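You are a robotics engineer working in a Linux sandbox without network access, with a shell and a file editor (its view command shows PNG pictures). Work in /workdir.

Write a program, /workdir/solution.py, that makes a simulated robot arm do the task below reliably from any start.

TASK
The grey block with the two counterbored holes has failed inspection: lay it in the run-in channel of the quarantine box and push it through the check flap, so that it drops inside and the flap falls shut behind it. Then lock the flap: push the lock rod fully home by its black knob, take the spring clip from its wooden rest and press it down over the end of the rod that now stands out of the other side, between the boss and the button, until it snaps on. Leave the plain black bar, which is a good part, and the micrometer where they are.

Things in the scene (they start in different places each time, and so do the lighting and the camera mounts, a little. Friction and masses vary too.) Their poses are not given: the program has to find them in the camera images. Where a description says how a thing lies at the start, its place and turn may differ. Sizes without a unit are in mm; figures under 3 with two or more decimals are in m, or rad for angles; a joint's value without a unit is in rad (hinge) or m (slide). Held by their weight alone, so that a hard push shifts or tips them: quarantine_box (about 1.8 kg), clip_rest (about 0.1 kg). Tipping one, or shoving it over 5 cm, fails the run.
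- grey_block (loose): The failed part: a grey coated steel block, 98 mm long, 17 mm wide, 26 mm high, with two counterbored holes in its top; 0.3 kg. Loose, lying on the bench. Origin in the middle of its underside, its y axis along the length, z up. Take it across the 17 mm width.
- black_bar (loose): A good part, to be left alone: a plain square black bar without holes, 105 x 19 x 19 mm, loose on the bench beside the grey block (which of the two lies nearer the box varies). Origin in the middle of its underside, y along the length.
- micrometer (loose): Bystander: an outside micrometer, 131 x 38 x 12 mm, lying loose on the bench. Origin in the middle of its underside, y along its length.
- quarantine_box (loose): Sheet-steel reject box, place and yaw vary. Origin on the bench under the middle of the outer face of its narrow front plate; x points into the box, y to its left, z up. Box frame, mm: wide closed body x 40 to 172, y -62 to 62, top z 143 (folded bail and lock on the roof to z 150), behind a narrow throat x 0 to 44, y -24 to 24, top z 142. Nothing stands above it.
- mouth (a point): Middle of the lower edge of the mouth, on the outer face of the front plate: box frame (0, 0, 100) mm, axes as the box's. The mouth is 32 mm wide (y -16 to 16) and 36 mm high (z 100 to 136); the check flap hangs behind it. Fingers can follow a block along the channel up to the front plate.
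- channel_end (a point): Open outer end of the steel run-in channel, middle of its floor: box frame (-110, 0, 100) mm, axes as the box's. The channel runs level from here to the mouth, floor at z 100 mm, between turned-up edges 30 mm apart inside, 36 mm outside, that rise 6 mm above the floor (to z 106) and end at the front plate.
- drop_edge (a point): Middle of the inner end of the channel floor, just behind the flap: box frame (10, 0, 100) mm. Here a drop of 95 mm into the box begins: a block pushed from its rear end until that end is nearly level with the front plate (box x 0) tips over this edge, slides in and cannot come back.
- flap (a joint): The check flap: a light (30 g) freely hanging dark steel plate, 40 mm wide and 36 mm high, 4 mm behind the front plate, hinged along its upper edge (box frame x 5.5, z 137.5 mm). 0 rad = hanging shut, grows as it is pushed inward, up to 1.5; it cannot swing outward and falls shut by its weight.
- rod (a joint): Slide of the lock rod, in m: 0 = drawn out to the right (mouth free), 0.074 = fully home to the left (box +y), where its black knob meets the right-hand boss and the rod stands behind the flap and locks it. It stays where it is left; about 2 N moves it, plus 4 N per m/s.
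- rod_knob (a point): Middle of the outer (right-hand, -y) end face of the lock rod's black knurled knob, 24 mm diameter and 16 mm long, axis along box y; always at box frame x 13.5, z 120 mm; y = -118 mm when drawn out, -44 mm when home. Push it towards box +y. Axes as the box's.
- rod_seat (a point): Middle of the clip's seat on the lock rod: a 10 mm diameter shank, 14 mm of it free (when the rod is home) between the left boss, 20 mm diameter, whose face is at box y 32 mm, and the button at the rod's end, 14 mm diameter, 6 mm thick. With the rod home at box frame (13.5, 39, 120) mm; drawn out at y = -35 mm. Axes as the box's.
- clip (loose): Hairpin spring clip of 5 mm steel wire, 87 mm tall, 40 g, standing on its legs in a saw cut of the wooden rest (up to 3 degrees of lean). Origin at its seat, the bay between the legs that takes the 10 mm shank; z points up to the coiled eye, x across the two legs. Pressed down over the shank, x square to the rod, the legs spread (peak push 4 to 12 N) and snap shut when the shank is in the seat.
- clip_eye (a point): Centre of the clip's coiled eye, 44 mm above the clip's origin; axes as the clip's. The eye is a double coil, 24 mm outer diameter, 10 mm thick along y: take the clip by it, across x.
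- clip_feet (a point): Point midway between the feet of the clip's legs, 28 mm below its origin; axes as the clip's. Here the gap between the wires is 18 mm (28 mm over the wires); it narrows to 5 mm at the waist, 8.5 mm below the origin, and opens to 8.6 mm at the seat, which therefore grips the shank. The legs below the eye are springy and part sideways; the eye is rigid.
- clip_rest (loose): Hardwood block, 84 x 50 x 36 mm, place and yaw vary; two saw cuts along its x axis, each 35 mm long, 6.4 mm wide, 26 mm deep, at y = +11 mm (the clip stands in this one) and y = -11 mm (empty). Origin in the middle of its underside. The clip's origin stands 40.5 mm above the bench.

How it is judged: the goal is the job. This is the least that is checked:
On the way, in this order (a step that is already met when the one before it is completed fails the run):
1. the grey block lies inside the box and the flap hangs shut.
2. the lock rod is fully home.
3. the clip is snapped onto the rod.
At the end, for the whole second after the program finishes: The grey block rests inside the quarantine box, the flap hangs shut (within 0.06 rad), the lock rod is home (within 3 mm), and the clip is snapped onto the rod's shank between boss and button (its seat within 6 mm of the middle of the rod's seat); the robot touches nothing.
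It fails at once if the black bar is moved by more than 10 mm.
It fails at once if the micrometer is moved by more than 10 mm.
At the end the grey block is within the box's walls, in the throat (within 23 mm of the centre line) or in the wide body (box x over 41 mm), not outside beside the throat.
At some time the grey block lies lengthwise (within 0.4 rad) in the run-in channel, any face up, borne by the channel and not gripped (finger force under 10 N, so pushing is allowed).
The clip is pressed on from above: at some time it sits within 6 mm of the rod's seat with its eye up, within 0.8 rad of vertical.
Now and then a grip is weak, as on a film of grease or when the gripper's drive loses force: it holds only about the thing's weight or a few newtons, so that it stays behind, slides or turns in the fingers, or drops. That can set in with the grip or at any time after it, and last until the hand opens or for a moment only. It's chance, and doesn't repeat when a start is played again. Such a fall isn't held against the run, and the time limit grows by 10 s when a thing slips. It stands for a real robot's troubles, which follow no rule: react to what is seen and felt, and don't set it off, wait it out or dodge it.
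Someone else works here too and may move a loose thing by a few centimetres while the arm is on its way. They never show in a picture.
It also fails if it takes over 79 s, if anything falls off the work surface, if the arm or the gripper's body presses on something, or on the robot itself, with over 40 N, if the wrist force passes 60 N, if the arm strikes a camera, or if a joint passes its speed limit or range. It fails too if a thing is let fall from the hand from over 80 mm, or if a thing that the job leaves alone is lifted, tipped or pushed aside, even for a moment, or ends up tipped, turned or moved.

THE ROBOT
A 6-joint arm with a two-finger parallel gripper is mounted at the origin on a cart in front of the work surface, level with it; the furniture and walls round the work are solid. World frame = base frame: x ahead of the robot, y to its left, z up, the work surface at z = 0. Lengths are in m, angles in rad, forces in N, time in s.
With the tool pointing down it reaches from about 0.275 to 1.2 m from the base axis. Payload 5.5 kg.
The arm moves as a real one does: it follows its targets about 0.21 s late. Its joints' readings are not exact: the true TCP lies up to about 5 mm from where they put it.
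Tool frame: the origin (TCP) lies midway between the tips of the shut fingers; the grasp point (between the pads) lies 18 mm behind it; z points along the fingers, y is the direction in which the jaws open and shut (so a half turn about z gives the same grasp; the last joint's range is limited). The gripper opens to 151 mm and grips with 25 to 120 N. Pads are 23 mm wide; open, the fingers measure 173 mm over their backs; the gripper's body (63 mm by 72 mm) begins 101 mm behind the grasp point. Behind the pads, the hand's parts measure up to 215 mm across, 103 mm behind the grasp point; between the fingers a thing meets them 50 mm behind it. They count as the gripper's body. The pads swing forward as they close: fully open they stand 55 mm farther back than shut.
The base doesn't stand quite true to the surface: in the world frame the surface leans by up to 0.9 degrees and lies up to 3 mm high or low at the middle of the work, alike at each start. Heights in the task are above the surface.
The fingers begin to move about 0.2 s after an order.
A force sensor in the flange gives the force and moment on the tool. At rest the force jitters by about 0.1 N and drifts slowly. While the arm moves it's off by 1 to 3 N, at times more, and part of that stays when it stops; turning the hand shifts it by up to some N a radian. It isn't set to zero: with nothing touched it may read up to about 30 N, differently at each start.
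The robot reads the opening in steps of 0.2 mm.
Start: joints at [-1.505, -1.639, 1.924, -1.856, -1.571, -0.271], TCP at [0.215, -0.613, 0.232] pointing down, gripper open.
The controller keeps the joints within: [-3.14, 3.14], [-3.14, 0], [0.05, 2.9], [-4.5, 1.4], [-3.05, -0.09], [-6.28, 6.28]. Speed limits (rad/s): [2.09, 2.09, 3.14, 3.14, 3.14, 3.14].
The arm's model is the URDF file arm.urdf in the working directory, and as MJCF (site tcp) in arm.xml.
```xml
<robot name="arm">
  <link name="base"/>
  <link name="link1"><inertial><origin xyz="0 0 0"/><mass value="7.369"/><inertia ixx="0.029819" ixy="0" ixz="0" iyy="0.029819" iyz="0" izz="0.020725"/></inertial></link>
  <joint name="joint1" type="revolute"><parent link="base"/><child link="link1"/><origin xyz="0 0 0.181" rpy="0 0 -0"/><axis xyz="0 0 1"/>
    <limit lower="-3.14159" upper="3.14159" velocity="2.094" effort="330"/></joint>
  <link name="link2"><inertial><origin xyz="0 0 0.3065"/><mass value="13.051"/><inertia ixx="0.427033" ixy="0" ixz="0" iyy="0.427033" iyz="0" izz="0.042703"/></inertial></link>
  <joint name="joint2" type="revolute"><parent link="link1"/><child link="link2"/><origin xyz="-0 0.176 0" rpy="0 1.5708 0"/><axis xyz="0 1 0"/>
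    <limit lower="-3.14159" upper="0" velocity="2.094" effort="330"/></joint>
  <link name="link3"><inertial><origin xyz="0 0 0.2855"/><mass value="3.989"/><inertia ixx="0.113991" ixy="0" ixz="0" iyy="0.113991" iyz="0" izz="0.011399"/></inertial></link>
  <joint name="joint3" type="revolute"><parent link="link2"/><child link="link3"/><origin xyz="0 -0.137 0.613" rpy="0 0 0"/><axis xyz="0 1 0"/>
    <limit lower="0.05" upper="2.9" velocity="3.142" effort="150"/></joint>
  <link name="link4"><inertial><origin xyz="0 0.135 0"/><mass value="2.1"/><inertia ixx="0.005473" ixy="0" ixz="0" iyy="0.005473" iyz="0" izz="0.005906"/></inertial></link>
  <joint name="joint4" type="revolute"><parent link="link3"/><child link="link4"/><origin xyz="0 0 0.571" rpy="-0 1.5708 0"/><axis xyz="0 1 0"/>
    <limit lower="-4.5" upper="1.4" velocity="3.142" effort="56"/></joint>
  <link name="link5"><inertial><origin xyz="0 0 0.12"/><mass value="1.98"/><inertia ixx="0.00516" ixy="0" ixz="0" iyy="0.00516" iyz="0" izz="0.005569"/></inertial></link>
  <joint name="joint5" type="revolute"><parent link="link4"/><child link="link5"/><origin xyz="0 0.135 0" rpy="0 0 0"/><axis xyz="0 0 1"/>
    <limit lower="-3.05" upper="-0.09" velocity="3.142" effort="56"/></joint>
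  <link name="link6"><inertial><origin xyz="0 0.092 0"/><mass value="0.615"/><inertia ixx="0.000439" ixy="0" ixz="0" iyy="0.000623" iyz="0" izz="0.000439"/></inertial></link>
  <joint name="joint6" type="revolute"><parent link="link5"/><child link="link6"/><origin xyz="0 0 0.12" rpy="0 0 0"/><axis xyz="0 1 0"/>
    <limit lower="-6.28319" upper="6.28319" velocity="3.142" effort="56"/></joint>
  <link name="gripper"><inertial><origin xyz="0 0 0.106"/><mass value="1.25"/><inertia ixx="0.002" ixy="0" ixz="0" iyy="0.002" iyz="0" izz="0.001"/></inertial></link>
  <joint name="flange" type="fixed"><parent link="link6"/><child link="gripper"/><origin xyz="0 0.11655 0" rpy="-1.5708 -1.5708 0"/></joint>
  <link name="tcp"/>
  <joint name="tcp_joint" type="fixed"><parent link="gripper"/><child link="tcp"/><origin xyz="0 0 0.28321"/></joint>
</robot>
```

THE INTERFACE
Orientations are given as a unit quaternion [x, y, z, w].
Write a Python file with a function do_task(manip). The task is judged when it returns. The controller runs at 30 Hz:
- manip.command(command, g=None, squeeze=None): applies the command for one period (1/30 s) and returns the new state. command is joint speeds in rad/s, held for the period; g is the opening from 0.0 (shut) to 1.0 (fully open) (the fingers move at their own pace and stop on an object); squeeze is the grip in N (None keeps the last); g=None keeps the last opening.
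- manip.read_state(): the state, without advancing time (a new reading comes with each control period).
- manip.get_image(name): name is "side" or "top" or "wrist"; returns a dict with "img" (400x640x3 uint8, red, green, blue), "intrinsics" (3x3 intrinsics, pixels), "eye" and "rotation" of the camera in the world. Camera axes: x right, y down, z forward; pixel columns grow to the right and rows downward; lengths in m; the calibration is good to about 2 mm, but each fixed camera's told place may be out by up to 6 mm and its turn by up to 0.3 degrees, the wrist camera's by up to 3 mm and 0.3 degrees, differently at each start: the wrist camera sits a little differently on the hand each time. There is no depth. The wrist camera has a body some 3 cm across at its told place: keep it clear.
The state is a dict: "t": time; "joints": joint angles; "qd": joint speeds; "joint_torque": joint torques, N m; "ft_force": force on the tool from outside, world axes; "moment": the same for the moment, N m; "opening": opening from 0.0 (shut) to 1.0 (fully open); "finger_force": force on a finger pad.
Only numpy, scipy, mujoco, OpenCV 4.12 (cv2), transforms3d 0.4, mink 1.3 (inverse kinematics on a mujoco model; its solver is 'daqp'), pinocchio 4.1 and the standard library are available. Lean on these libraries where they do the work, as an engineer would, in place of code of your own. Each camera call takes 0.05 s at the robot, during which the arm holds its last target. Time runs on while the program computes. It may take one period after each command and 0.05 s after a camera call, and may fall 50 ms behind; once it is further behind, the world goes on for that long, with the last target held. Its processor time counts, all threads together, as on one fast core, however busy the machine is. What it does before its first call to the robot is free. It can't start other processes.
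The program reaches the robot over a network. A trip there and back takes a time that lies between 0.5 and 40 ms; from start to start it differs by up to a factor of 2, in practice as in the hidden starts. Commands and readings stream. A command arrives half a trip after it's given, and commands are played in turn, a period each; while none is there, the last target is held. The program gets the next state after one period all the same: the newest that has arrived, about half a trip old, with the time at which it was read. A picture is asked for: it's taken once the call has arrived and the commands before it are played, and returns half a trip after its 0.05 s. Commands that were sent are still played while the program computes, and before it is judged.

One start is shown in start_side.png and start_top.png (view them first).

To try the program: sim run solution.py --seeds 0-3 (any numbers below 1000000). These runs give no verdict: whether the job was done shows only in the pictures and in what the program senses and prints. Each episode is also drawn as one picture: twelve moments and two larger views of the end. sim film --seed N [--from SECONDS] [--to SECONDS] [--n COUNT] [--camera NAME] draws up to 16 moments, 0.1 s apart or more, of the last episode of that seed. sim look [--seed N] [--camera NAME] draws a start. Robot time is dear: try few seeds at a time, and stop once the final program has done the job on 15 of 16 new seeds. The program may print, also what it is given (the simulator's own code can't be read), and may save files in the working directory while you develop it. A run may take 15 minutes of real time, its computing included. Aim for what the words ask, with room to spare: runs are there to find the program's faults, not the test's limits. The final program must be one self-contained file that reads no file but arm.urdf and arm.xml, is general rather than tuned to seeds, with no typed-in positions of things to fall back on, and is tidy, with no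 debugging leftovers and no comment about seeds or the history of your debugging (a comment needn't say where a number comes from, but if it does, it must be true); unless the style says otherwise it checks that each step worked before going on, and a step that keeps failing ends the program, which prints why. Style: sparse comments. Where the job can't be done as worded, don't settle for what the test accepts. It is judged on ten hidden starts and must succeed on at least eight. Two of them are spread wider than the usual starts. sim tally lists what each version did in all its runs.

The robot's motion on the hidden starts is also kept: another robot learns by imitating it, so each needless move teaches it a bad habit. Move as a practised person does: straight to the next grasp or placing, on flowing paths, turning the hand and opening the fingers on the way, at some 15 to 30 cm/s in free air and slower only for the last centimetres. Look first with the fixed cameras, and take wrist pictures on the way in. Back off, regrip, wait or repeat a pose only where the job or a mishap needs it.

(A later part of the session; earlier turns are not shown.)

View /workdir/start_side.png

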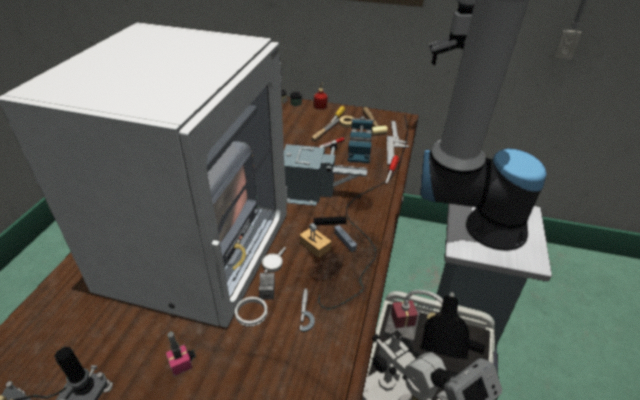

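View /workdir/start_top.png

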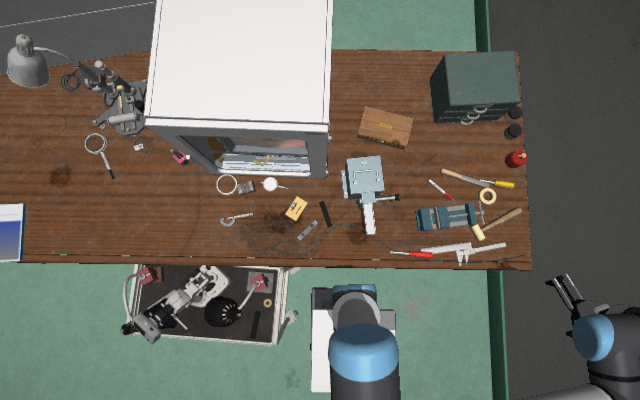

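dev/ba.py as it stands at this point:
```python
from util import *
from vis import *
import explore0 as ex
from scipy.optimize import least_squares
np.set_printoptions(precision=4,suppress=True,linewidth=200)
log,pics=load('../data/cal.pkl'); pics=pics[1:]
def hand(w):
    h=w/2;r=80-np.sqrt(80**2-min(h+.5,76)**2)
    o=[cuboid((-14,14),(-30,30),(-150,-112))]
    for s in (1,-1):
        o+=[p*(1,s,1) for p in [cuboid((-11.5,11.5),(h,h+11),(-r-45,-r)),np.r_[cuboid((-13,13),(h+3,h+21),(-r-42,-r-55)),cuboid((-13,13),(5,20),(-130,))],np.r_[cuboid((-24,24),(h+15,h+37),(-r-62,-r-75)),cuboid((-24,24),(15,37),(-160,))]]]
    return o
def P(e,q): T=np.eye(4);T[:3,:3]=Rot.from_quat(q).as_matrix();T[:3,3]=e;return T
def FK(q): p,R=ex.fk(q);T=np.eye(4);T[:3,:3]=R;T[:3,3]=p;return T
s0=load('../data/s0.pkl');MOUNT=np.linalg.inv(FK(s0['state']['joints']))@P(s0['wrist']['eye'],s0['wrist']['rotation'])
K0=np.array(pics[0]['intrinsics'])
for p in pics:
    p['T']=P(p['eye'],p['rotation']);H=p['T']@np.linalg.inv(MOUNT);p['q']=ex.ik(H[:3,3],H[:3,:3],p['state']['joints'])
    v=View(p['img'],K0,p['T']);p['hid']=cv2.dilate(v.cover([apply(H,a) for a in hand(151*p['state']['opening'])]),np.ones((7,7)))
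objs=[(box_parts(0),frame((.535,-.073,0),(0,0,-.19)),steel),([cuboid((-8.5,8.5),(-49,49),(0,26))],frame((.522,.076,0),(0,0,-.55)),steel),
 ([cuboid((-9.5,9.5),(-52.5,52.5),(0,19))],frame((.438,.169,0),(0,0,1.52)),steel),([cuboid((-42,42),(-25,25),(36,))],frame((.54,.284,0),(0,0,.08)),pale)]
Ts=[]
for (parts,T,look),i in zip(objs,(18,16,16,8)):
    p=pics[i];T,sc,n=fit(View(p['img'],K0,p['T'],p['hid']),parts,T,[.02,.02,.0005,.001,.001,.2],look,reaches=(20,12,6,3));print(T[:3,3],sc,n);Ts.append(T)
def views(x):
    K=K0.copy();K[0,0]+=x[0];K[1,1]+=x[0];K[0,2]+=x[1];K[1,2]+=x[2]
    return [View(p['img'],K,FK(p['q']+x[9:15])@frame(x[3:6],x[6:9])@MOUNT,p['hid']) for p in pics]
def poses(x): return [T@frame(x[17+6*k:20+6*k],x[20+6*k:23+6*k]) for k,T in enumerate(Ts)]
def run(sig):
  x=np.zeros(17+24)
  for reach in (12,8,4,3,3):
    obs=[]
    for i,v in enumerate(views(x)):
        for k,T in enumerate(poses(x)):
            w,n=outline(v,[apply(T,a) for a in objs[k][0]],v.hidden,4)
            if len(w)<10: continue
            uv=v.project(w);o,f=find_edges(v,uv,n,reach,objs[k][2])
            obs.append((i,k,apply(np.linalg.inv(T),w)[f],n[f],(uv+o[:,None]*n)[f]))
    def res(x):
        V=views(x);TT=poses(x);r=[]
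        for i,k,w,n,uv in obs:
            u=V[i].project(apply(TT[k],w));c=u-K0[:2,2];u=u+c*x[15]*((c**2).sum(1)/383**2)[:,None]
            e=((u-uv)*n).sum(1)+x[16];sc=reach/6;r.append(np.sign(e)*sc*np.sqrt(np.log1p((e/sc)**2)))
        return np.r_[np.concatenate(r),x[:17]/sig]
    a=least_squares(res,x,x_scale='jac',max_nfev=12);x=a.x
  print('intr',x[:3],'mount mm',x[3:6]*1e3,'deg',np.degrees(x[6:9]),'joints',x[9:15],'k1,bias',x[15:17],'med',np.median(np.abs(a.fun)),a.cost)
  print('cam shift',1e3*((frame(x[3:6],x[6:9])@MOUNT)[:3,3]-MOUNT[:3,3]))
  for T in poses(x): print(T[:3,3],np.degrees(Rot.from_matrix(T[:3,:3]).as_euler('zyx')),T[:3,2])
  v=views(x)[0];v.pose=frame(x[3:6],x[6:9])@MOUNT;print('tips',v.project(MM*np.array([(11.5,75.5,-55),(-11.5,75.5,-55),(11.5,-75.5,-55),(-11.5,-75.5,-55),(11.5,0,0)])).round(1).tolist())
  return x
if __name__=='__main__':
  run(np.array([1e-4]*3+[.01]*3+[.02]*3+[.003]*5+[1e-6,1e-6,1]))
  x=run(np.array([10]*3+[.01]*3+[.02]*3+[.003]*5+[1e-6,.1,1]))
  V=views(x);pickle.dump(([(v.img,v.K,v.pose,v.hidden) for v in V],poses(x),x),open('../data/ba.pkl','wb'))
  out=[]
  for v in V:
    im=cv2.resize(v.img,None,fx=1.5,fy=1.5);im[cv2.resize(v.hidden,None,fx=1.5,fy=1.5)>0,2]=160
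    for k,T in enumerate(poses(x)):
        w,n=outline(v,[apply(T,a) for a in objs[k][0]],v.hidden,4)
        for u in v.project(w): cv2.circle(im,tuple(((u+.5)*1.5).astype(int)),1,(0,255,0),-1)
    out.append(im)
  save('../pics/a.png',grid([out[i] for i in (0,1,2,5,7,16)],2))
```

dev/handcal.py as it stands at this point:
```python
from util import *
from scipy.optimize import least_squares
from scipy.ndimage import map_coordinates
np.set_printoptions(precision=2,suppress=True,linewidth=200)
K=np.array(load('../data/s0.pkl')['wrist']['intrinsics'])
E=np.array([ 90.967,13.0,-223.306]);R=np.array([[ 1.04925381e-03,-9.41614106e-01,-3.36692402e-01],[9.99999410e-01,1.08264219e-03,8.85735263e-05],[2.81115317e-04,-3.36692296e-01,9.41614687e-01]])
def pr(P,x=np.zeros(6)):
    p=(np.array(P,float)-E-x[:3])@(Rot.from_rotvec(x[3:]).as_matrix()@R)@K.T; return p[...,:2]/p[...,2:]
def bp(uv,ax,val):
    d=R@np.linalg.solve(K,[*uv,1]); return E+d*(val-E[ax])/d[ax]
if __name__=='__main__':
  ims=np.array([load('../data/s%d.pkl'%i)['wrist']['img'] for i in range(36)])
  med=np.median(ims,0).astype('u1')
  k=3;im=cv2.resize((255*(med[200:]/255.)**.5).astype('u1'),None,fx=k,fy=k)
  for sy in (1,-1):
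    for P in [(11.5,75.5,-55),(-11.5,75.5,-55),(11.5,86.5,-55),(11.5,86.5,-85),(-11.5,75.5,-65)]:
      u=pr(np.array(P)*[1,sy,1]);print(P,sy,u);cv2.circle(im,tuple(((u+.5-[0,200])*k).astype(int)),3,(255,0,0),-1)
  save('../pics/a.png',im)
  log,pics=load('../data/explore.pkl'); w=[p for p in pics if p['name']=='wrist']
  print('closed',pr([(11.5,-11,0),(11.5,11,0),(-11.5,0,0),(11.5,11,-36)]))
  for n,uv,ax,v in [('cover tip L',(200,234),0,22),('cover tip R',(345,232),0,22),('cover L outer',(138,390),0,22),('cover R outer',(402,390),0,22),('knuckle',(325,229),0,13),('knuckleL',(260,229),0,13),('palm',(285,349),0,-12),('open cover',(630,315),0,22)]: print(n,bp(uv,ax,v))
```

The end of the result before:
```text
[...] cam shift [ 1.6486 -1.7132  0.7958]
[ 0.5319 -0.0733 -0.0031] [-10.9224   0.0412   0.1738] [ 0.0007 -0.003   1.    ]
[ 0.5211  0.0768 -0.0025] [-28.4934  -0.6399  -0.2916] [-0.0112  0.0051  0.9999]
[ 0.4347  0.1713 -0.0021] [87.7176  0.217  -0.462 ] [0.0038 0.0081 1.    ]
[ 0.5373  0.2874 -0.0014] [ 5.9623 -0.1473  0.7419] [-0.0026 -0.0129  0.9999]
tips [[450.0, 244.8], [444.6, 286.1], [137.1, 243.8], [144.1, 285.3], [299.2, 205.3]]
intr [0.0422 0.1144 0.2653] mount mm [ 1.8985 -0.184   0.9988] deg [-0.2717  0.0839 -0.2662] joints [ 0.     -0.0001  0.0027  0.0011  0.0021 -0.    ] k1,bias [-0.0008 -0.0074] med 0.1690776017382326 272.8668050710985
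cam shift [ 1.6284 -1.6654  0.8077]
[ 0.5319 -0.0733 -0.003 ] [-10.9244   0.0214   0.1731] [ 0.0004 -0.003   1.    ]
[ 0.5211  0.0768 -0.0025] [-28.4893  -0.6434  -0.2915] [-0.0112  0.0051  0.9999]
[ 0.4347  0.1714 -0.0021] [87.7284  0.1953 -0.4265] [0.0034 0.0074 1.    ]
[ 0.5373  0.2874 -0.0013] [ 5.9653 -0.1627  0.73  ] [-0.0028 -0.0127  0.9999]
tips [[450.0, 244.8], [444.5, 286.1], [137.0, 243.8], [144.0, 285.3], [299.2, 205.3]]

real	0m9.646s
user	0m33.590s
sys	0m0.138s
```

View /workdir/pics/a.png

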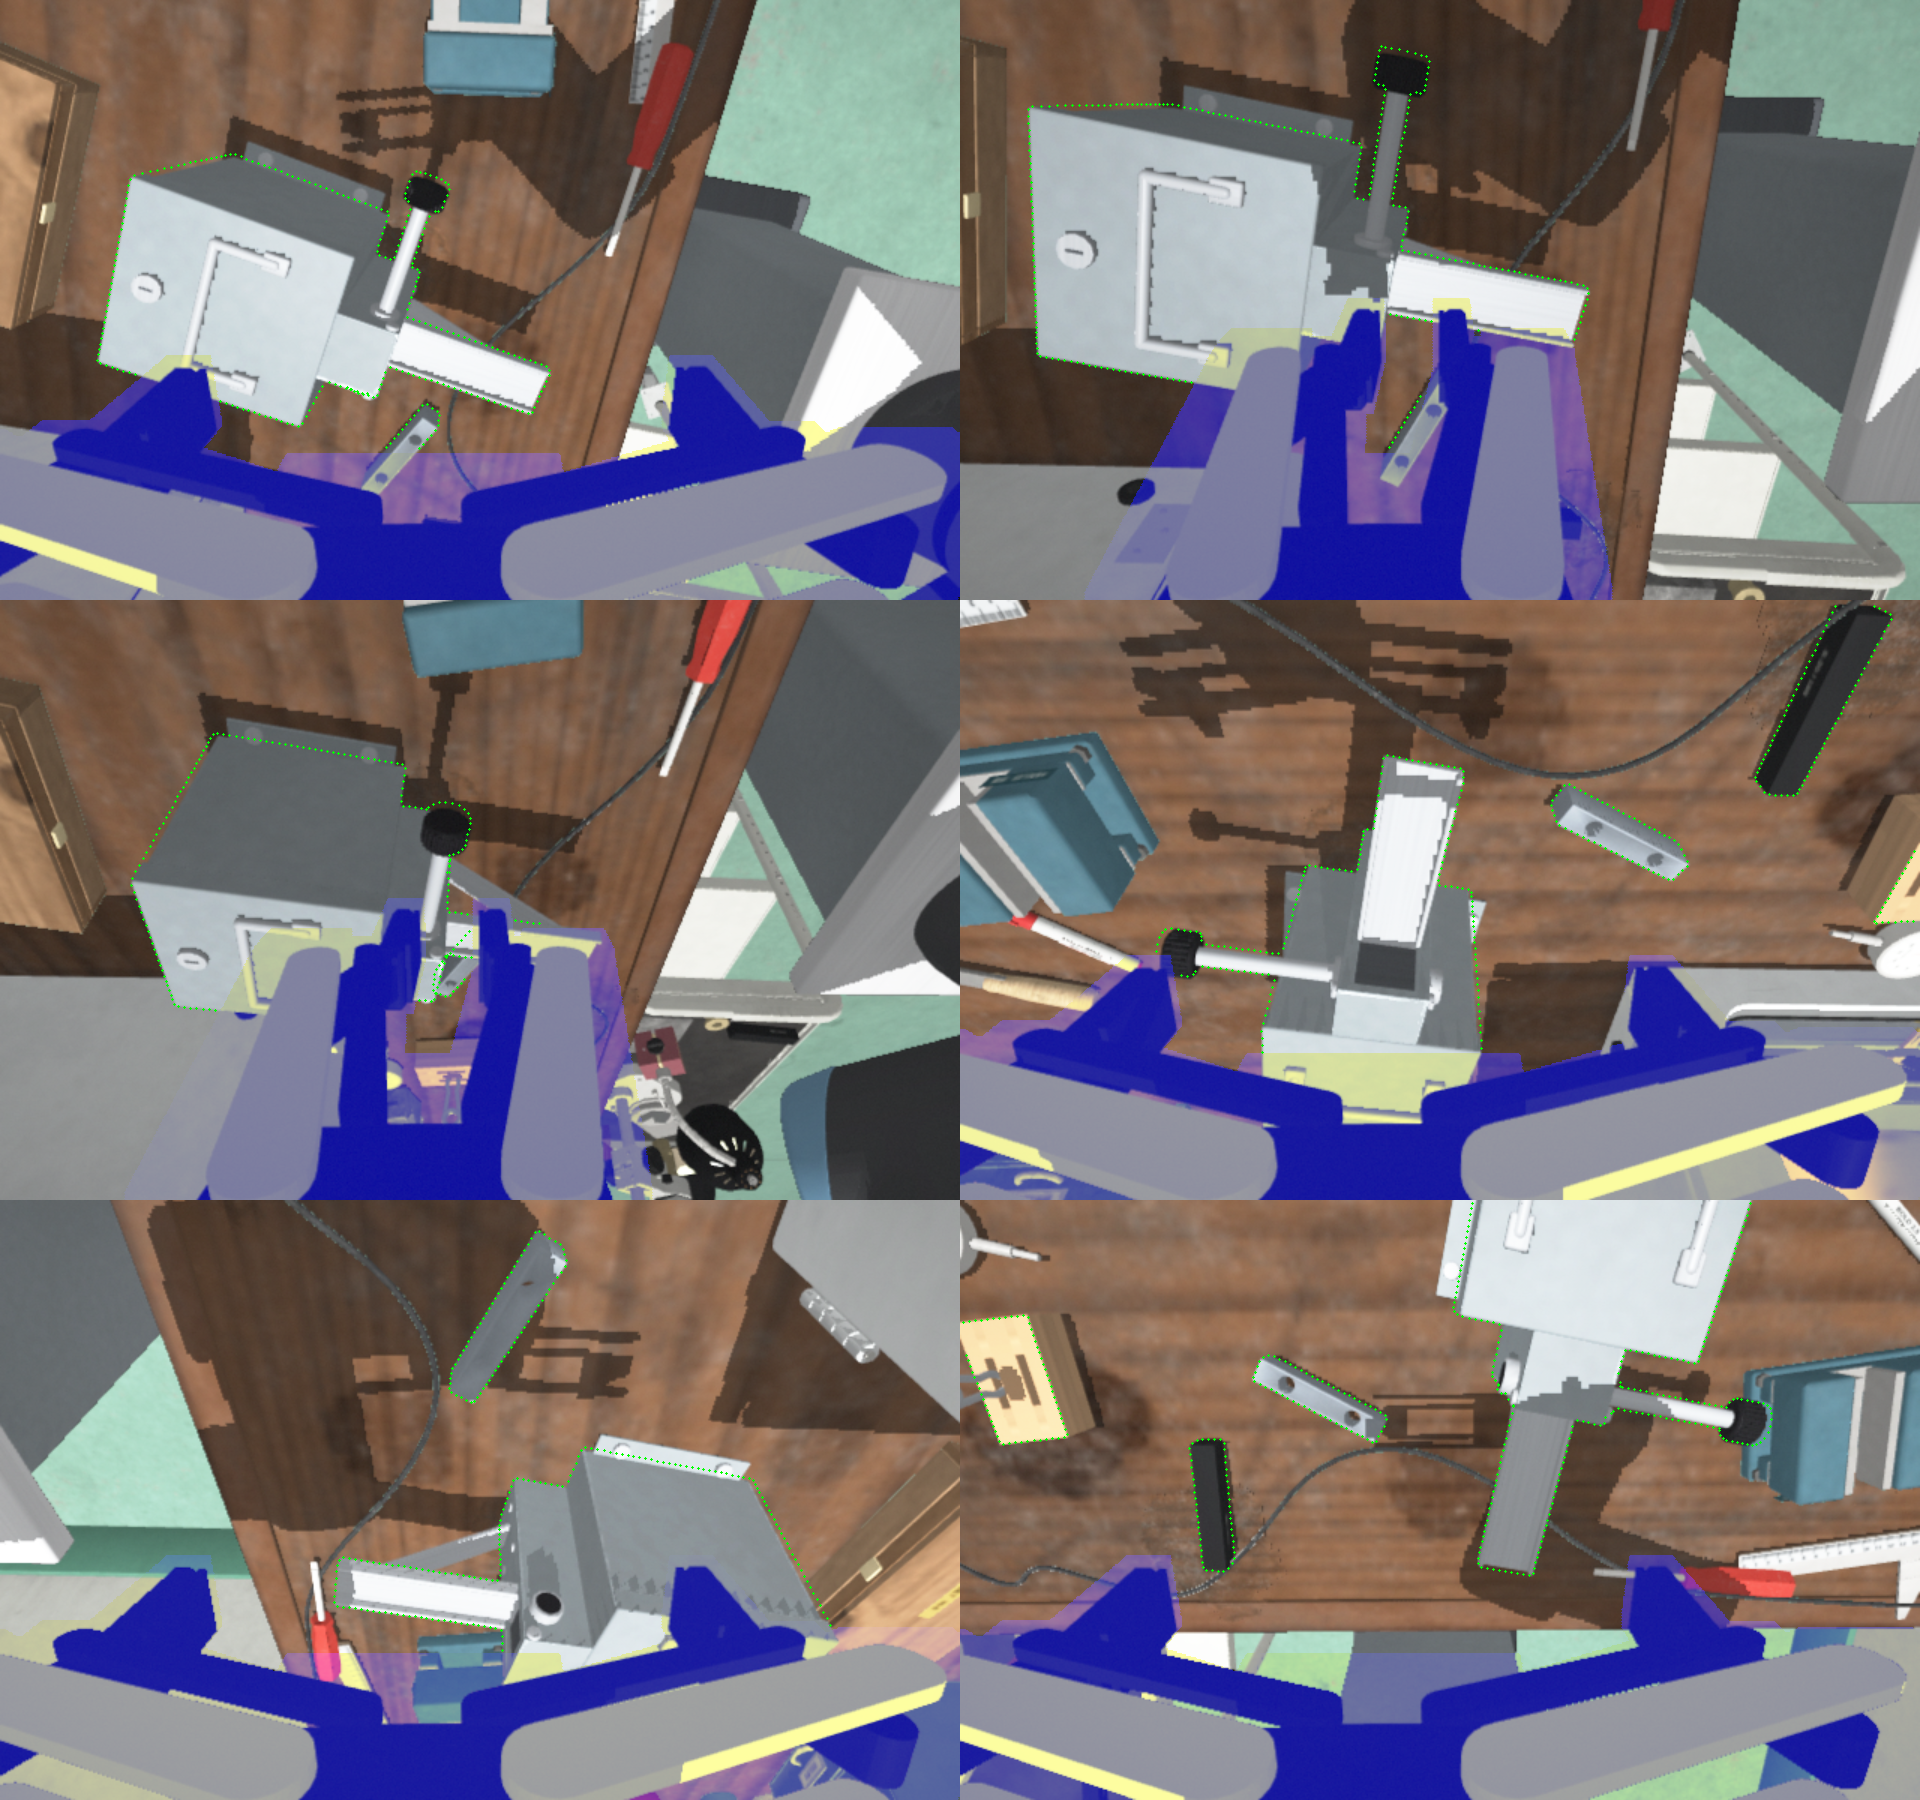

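```bash
cd /workdir/dev; cat > shape.py <<'E'
from ba import *
V,Ts,x=pickle.load(open('../data/ba.pkl','rb'));V=[View(*v) for v in V]
def plane(v,T,ax,val,ur,vr,k):
    us=np.arange(ur[0],ur[1],1/k);vs=np.arange(vr[1],vr[0],-1/k);U,W=np.meshgrid(us,vs)
    P=np.insert(np.stack([U,W],-1),ax,val,axis=-1)*MM
    im=sample(v.img,v.project(apply(T,P))).copy()
    for u in range(-200,200,10):
        if ur[0]<=u<ur[1]: cv2.line(im,(int((u-ur[0])*k),0),(int((u-ur[0])*k),2000),(0,255,0) if u else (255,0,0));cv2.putText(im,str(u),(int((u-ur[0])*k),10),0,.35,(255,255,0))
        if vr[0]<=u<vr[1]: cv2.line(im,(0,int((vr[1]-u)*k)),(2000,int((vr[1]-u)*k)),(0,255,0) if u else (255,0,0));cv2.putText(im,str(u),(0,int((vr[1]-u)*k)),0,.35,(255,255,0))
    return im
C=Ts[3]@frame((0,.011,.0405))
r1=np.hstack([plane(V[i],C,1,0,(-30,30),(-20,70),8) for i in (13,12,6,16)])
r2=np.hstack([plane(V[7],Ts[0],1,0,(-120,40),(0,140),4),plane(V[2],Ts[0],1,0,(-120,40),(0,140),4),plane(V[7],Ts[0],2,2,(20,180),(-20,120),4)])
save('../pics/a.png',np.vstack([r1,r2]))
im=load('../data/cal.pkl')[1][0]['img'];v=View(im,K0,frame(x[3:6],x[6:9])@MOUNT)
o=[]
for s in (1,-1):
    big=cv2.resize((255*(im/255.)**.5).astype('u1'),None,fx=10,fy=10,interpolation=0)
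    w,n=outline(v,[cuboid((-11.5,11.5),(s*75.5,s*86.5),(-55,-85))],v.hidden,2)
    for u in v.project(w): cv2.circle(big,tuple(((u+.5)*10).astype(int)),2,(255,0,0),-1)
    o.append(big[2350:3100,4350:5200] if s>0 else big[2350:3100,650:1500])
save('../pics/b.png',np.hstack(o))
E
python3 shape.py >/dev/null
```

View /workdir/pics/a.png

View /workdir/pics/b.png

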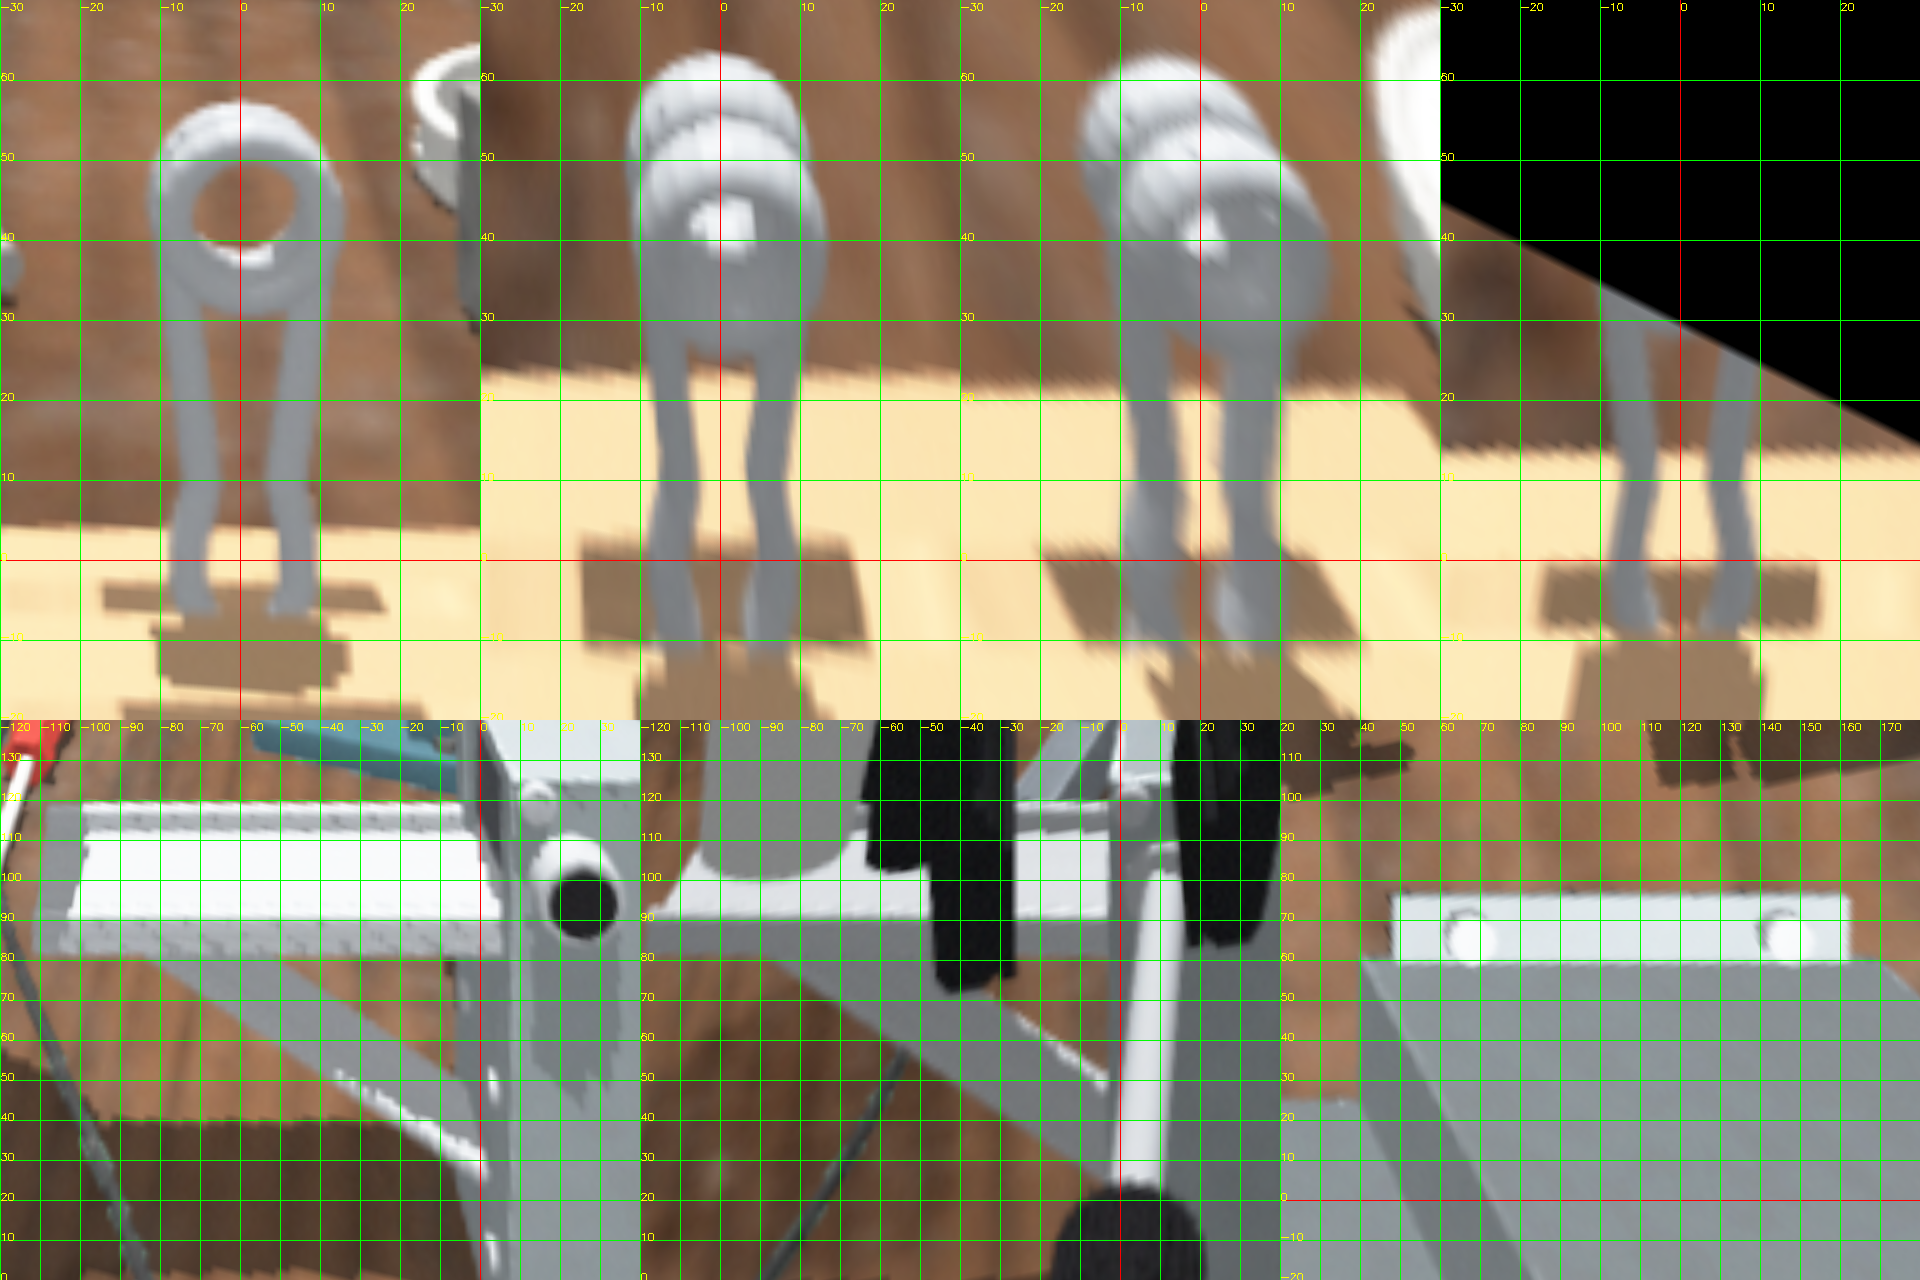

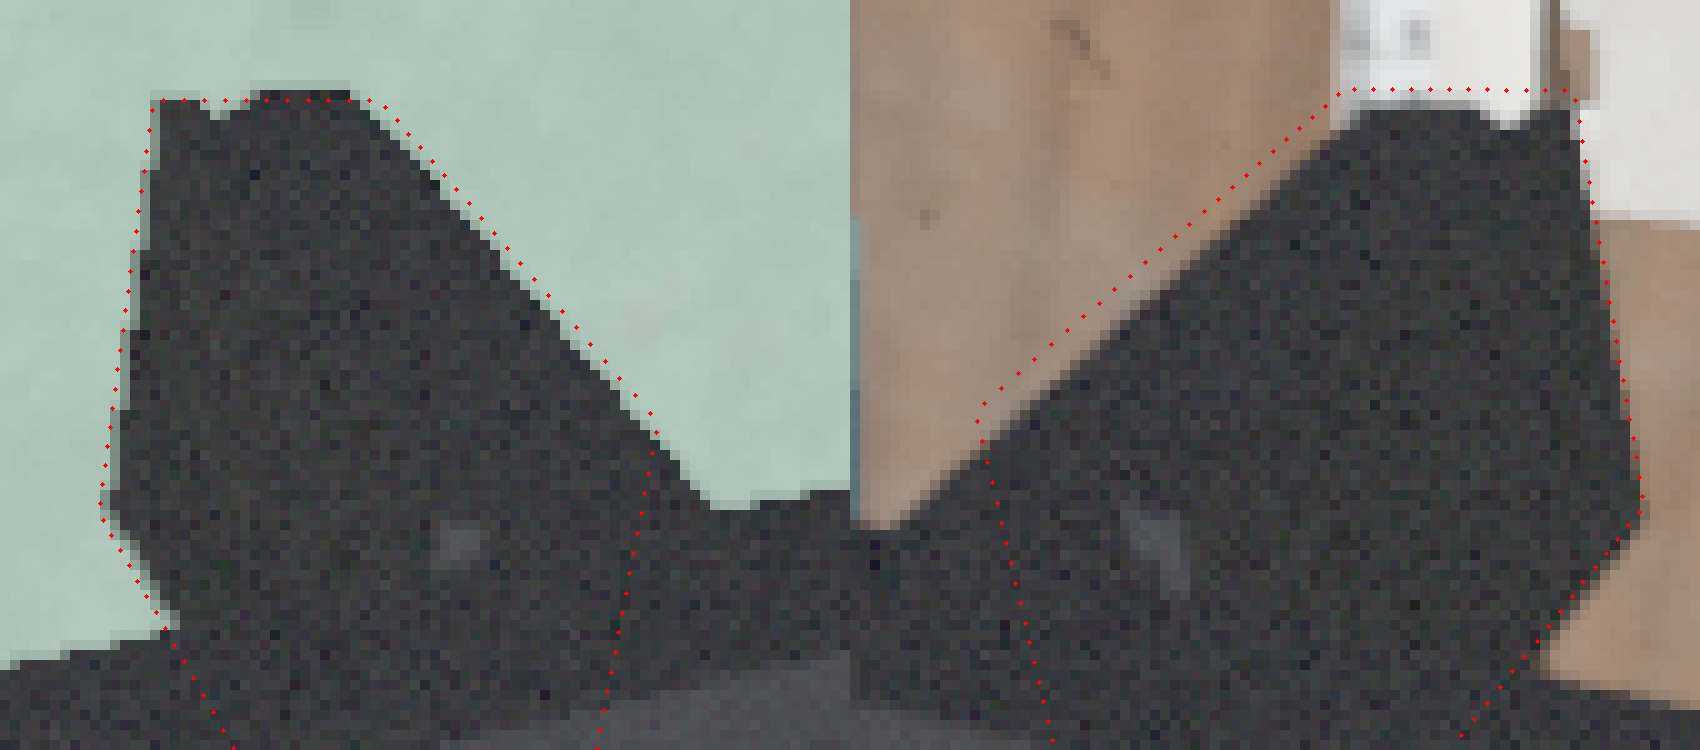

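```bash
cd /workdir/dev; cat > tri.py <<'E'
from ba import *
V,Ts,x=pickle.load(open('../data/ba.pkl','rb'));V=[View(*v) for v in V]
def ray(v,u): d=v.pose[:3,:3]@np.linalg.solve(v.K,[*u,1]); return v.pose[:3,3],d/np.linalg.norm(d)
def tri(*o):
    A=0;b=0
    for i,u in o:
        e,d=ray(V[i],u);M=np.eye(3)-np.outer(d,d);A=A+M;b=b+M@e
    return np.linalg.solve(A,b)
def z0(i,u,z=-.002): e,d=ray(V[i],u);return e+d*(z-e[2])/d[2]
print('cab',z0(14,(140,133)),z0(14,(140,240)),z0(12,(107,5)),z0(12,(148,250)),z0(8,(478,200)),z0(8,(510,10)))
# plane-sweep for the vise
for z in np.arange(.04,.13,.01):
    X,Y=np.meshgrid(np.arange(.45,.56,.001),np.arange(-.33,-.26,.001));P=np.stack([X,Y,X*0+z],-1)
    a,b=[np.float32(sample(V[i].img,V[i].project(P))) for i in (17,18)];c=np.float32(sample(V[4].img,V[4].project(P)))
    print(round(z,2),np.abs(a-b).mean(),np.abs(a-c).mean())
E
python3 tri.py | tail -10
```

```text
cab [ 0.6642  0.1206 -0.002 ] [ 0.6665  0.2417 -0.002 ] [ 0.6642  0.1268 -0.002 ] [ 0.6645  0.3196 -0.002 ] [ 0.6681  0.2037 -0.002 ] [ 0.6684  0.3939 -0.002 ]
0.04 26.51716 33.81051
0.05 24.98121 33.921837
0.06 20.352768 29.776405
0.07 17.330717 28.08121
0.08 21.851093 40.515743
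0.09 27.766838 47.03625
0.1 37.727325 50.821793
0.11 47.779922 54.172802
0.12 52.553368 57.00223
```

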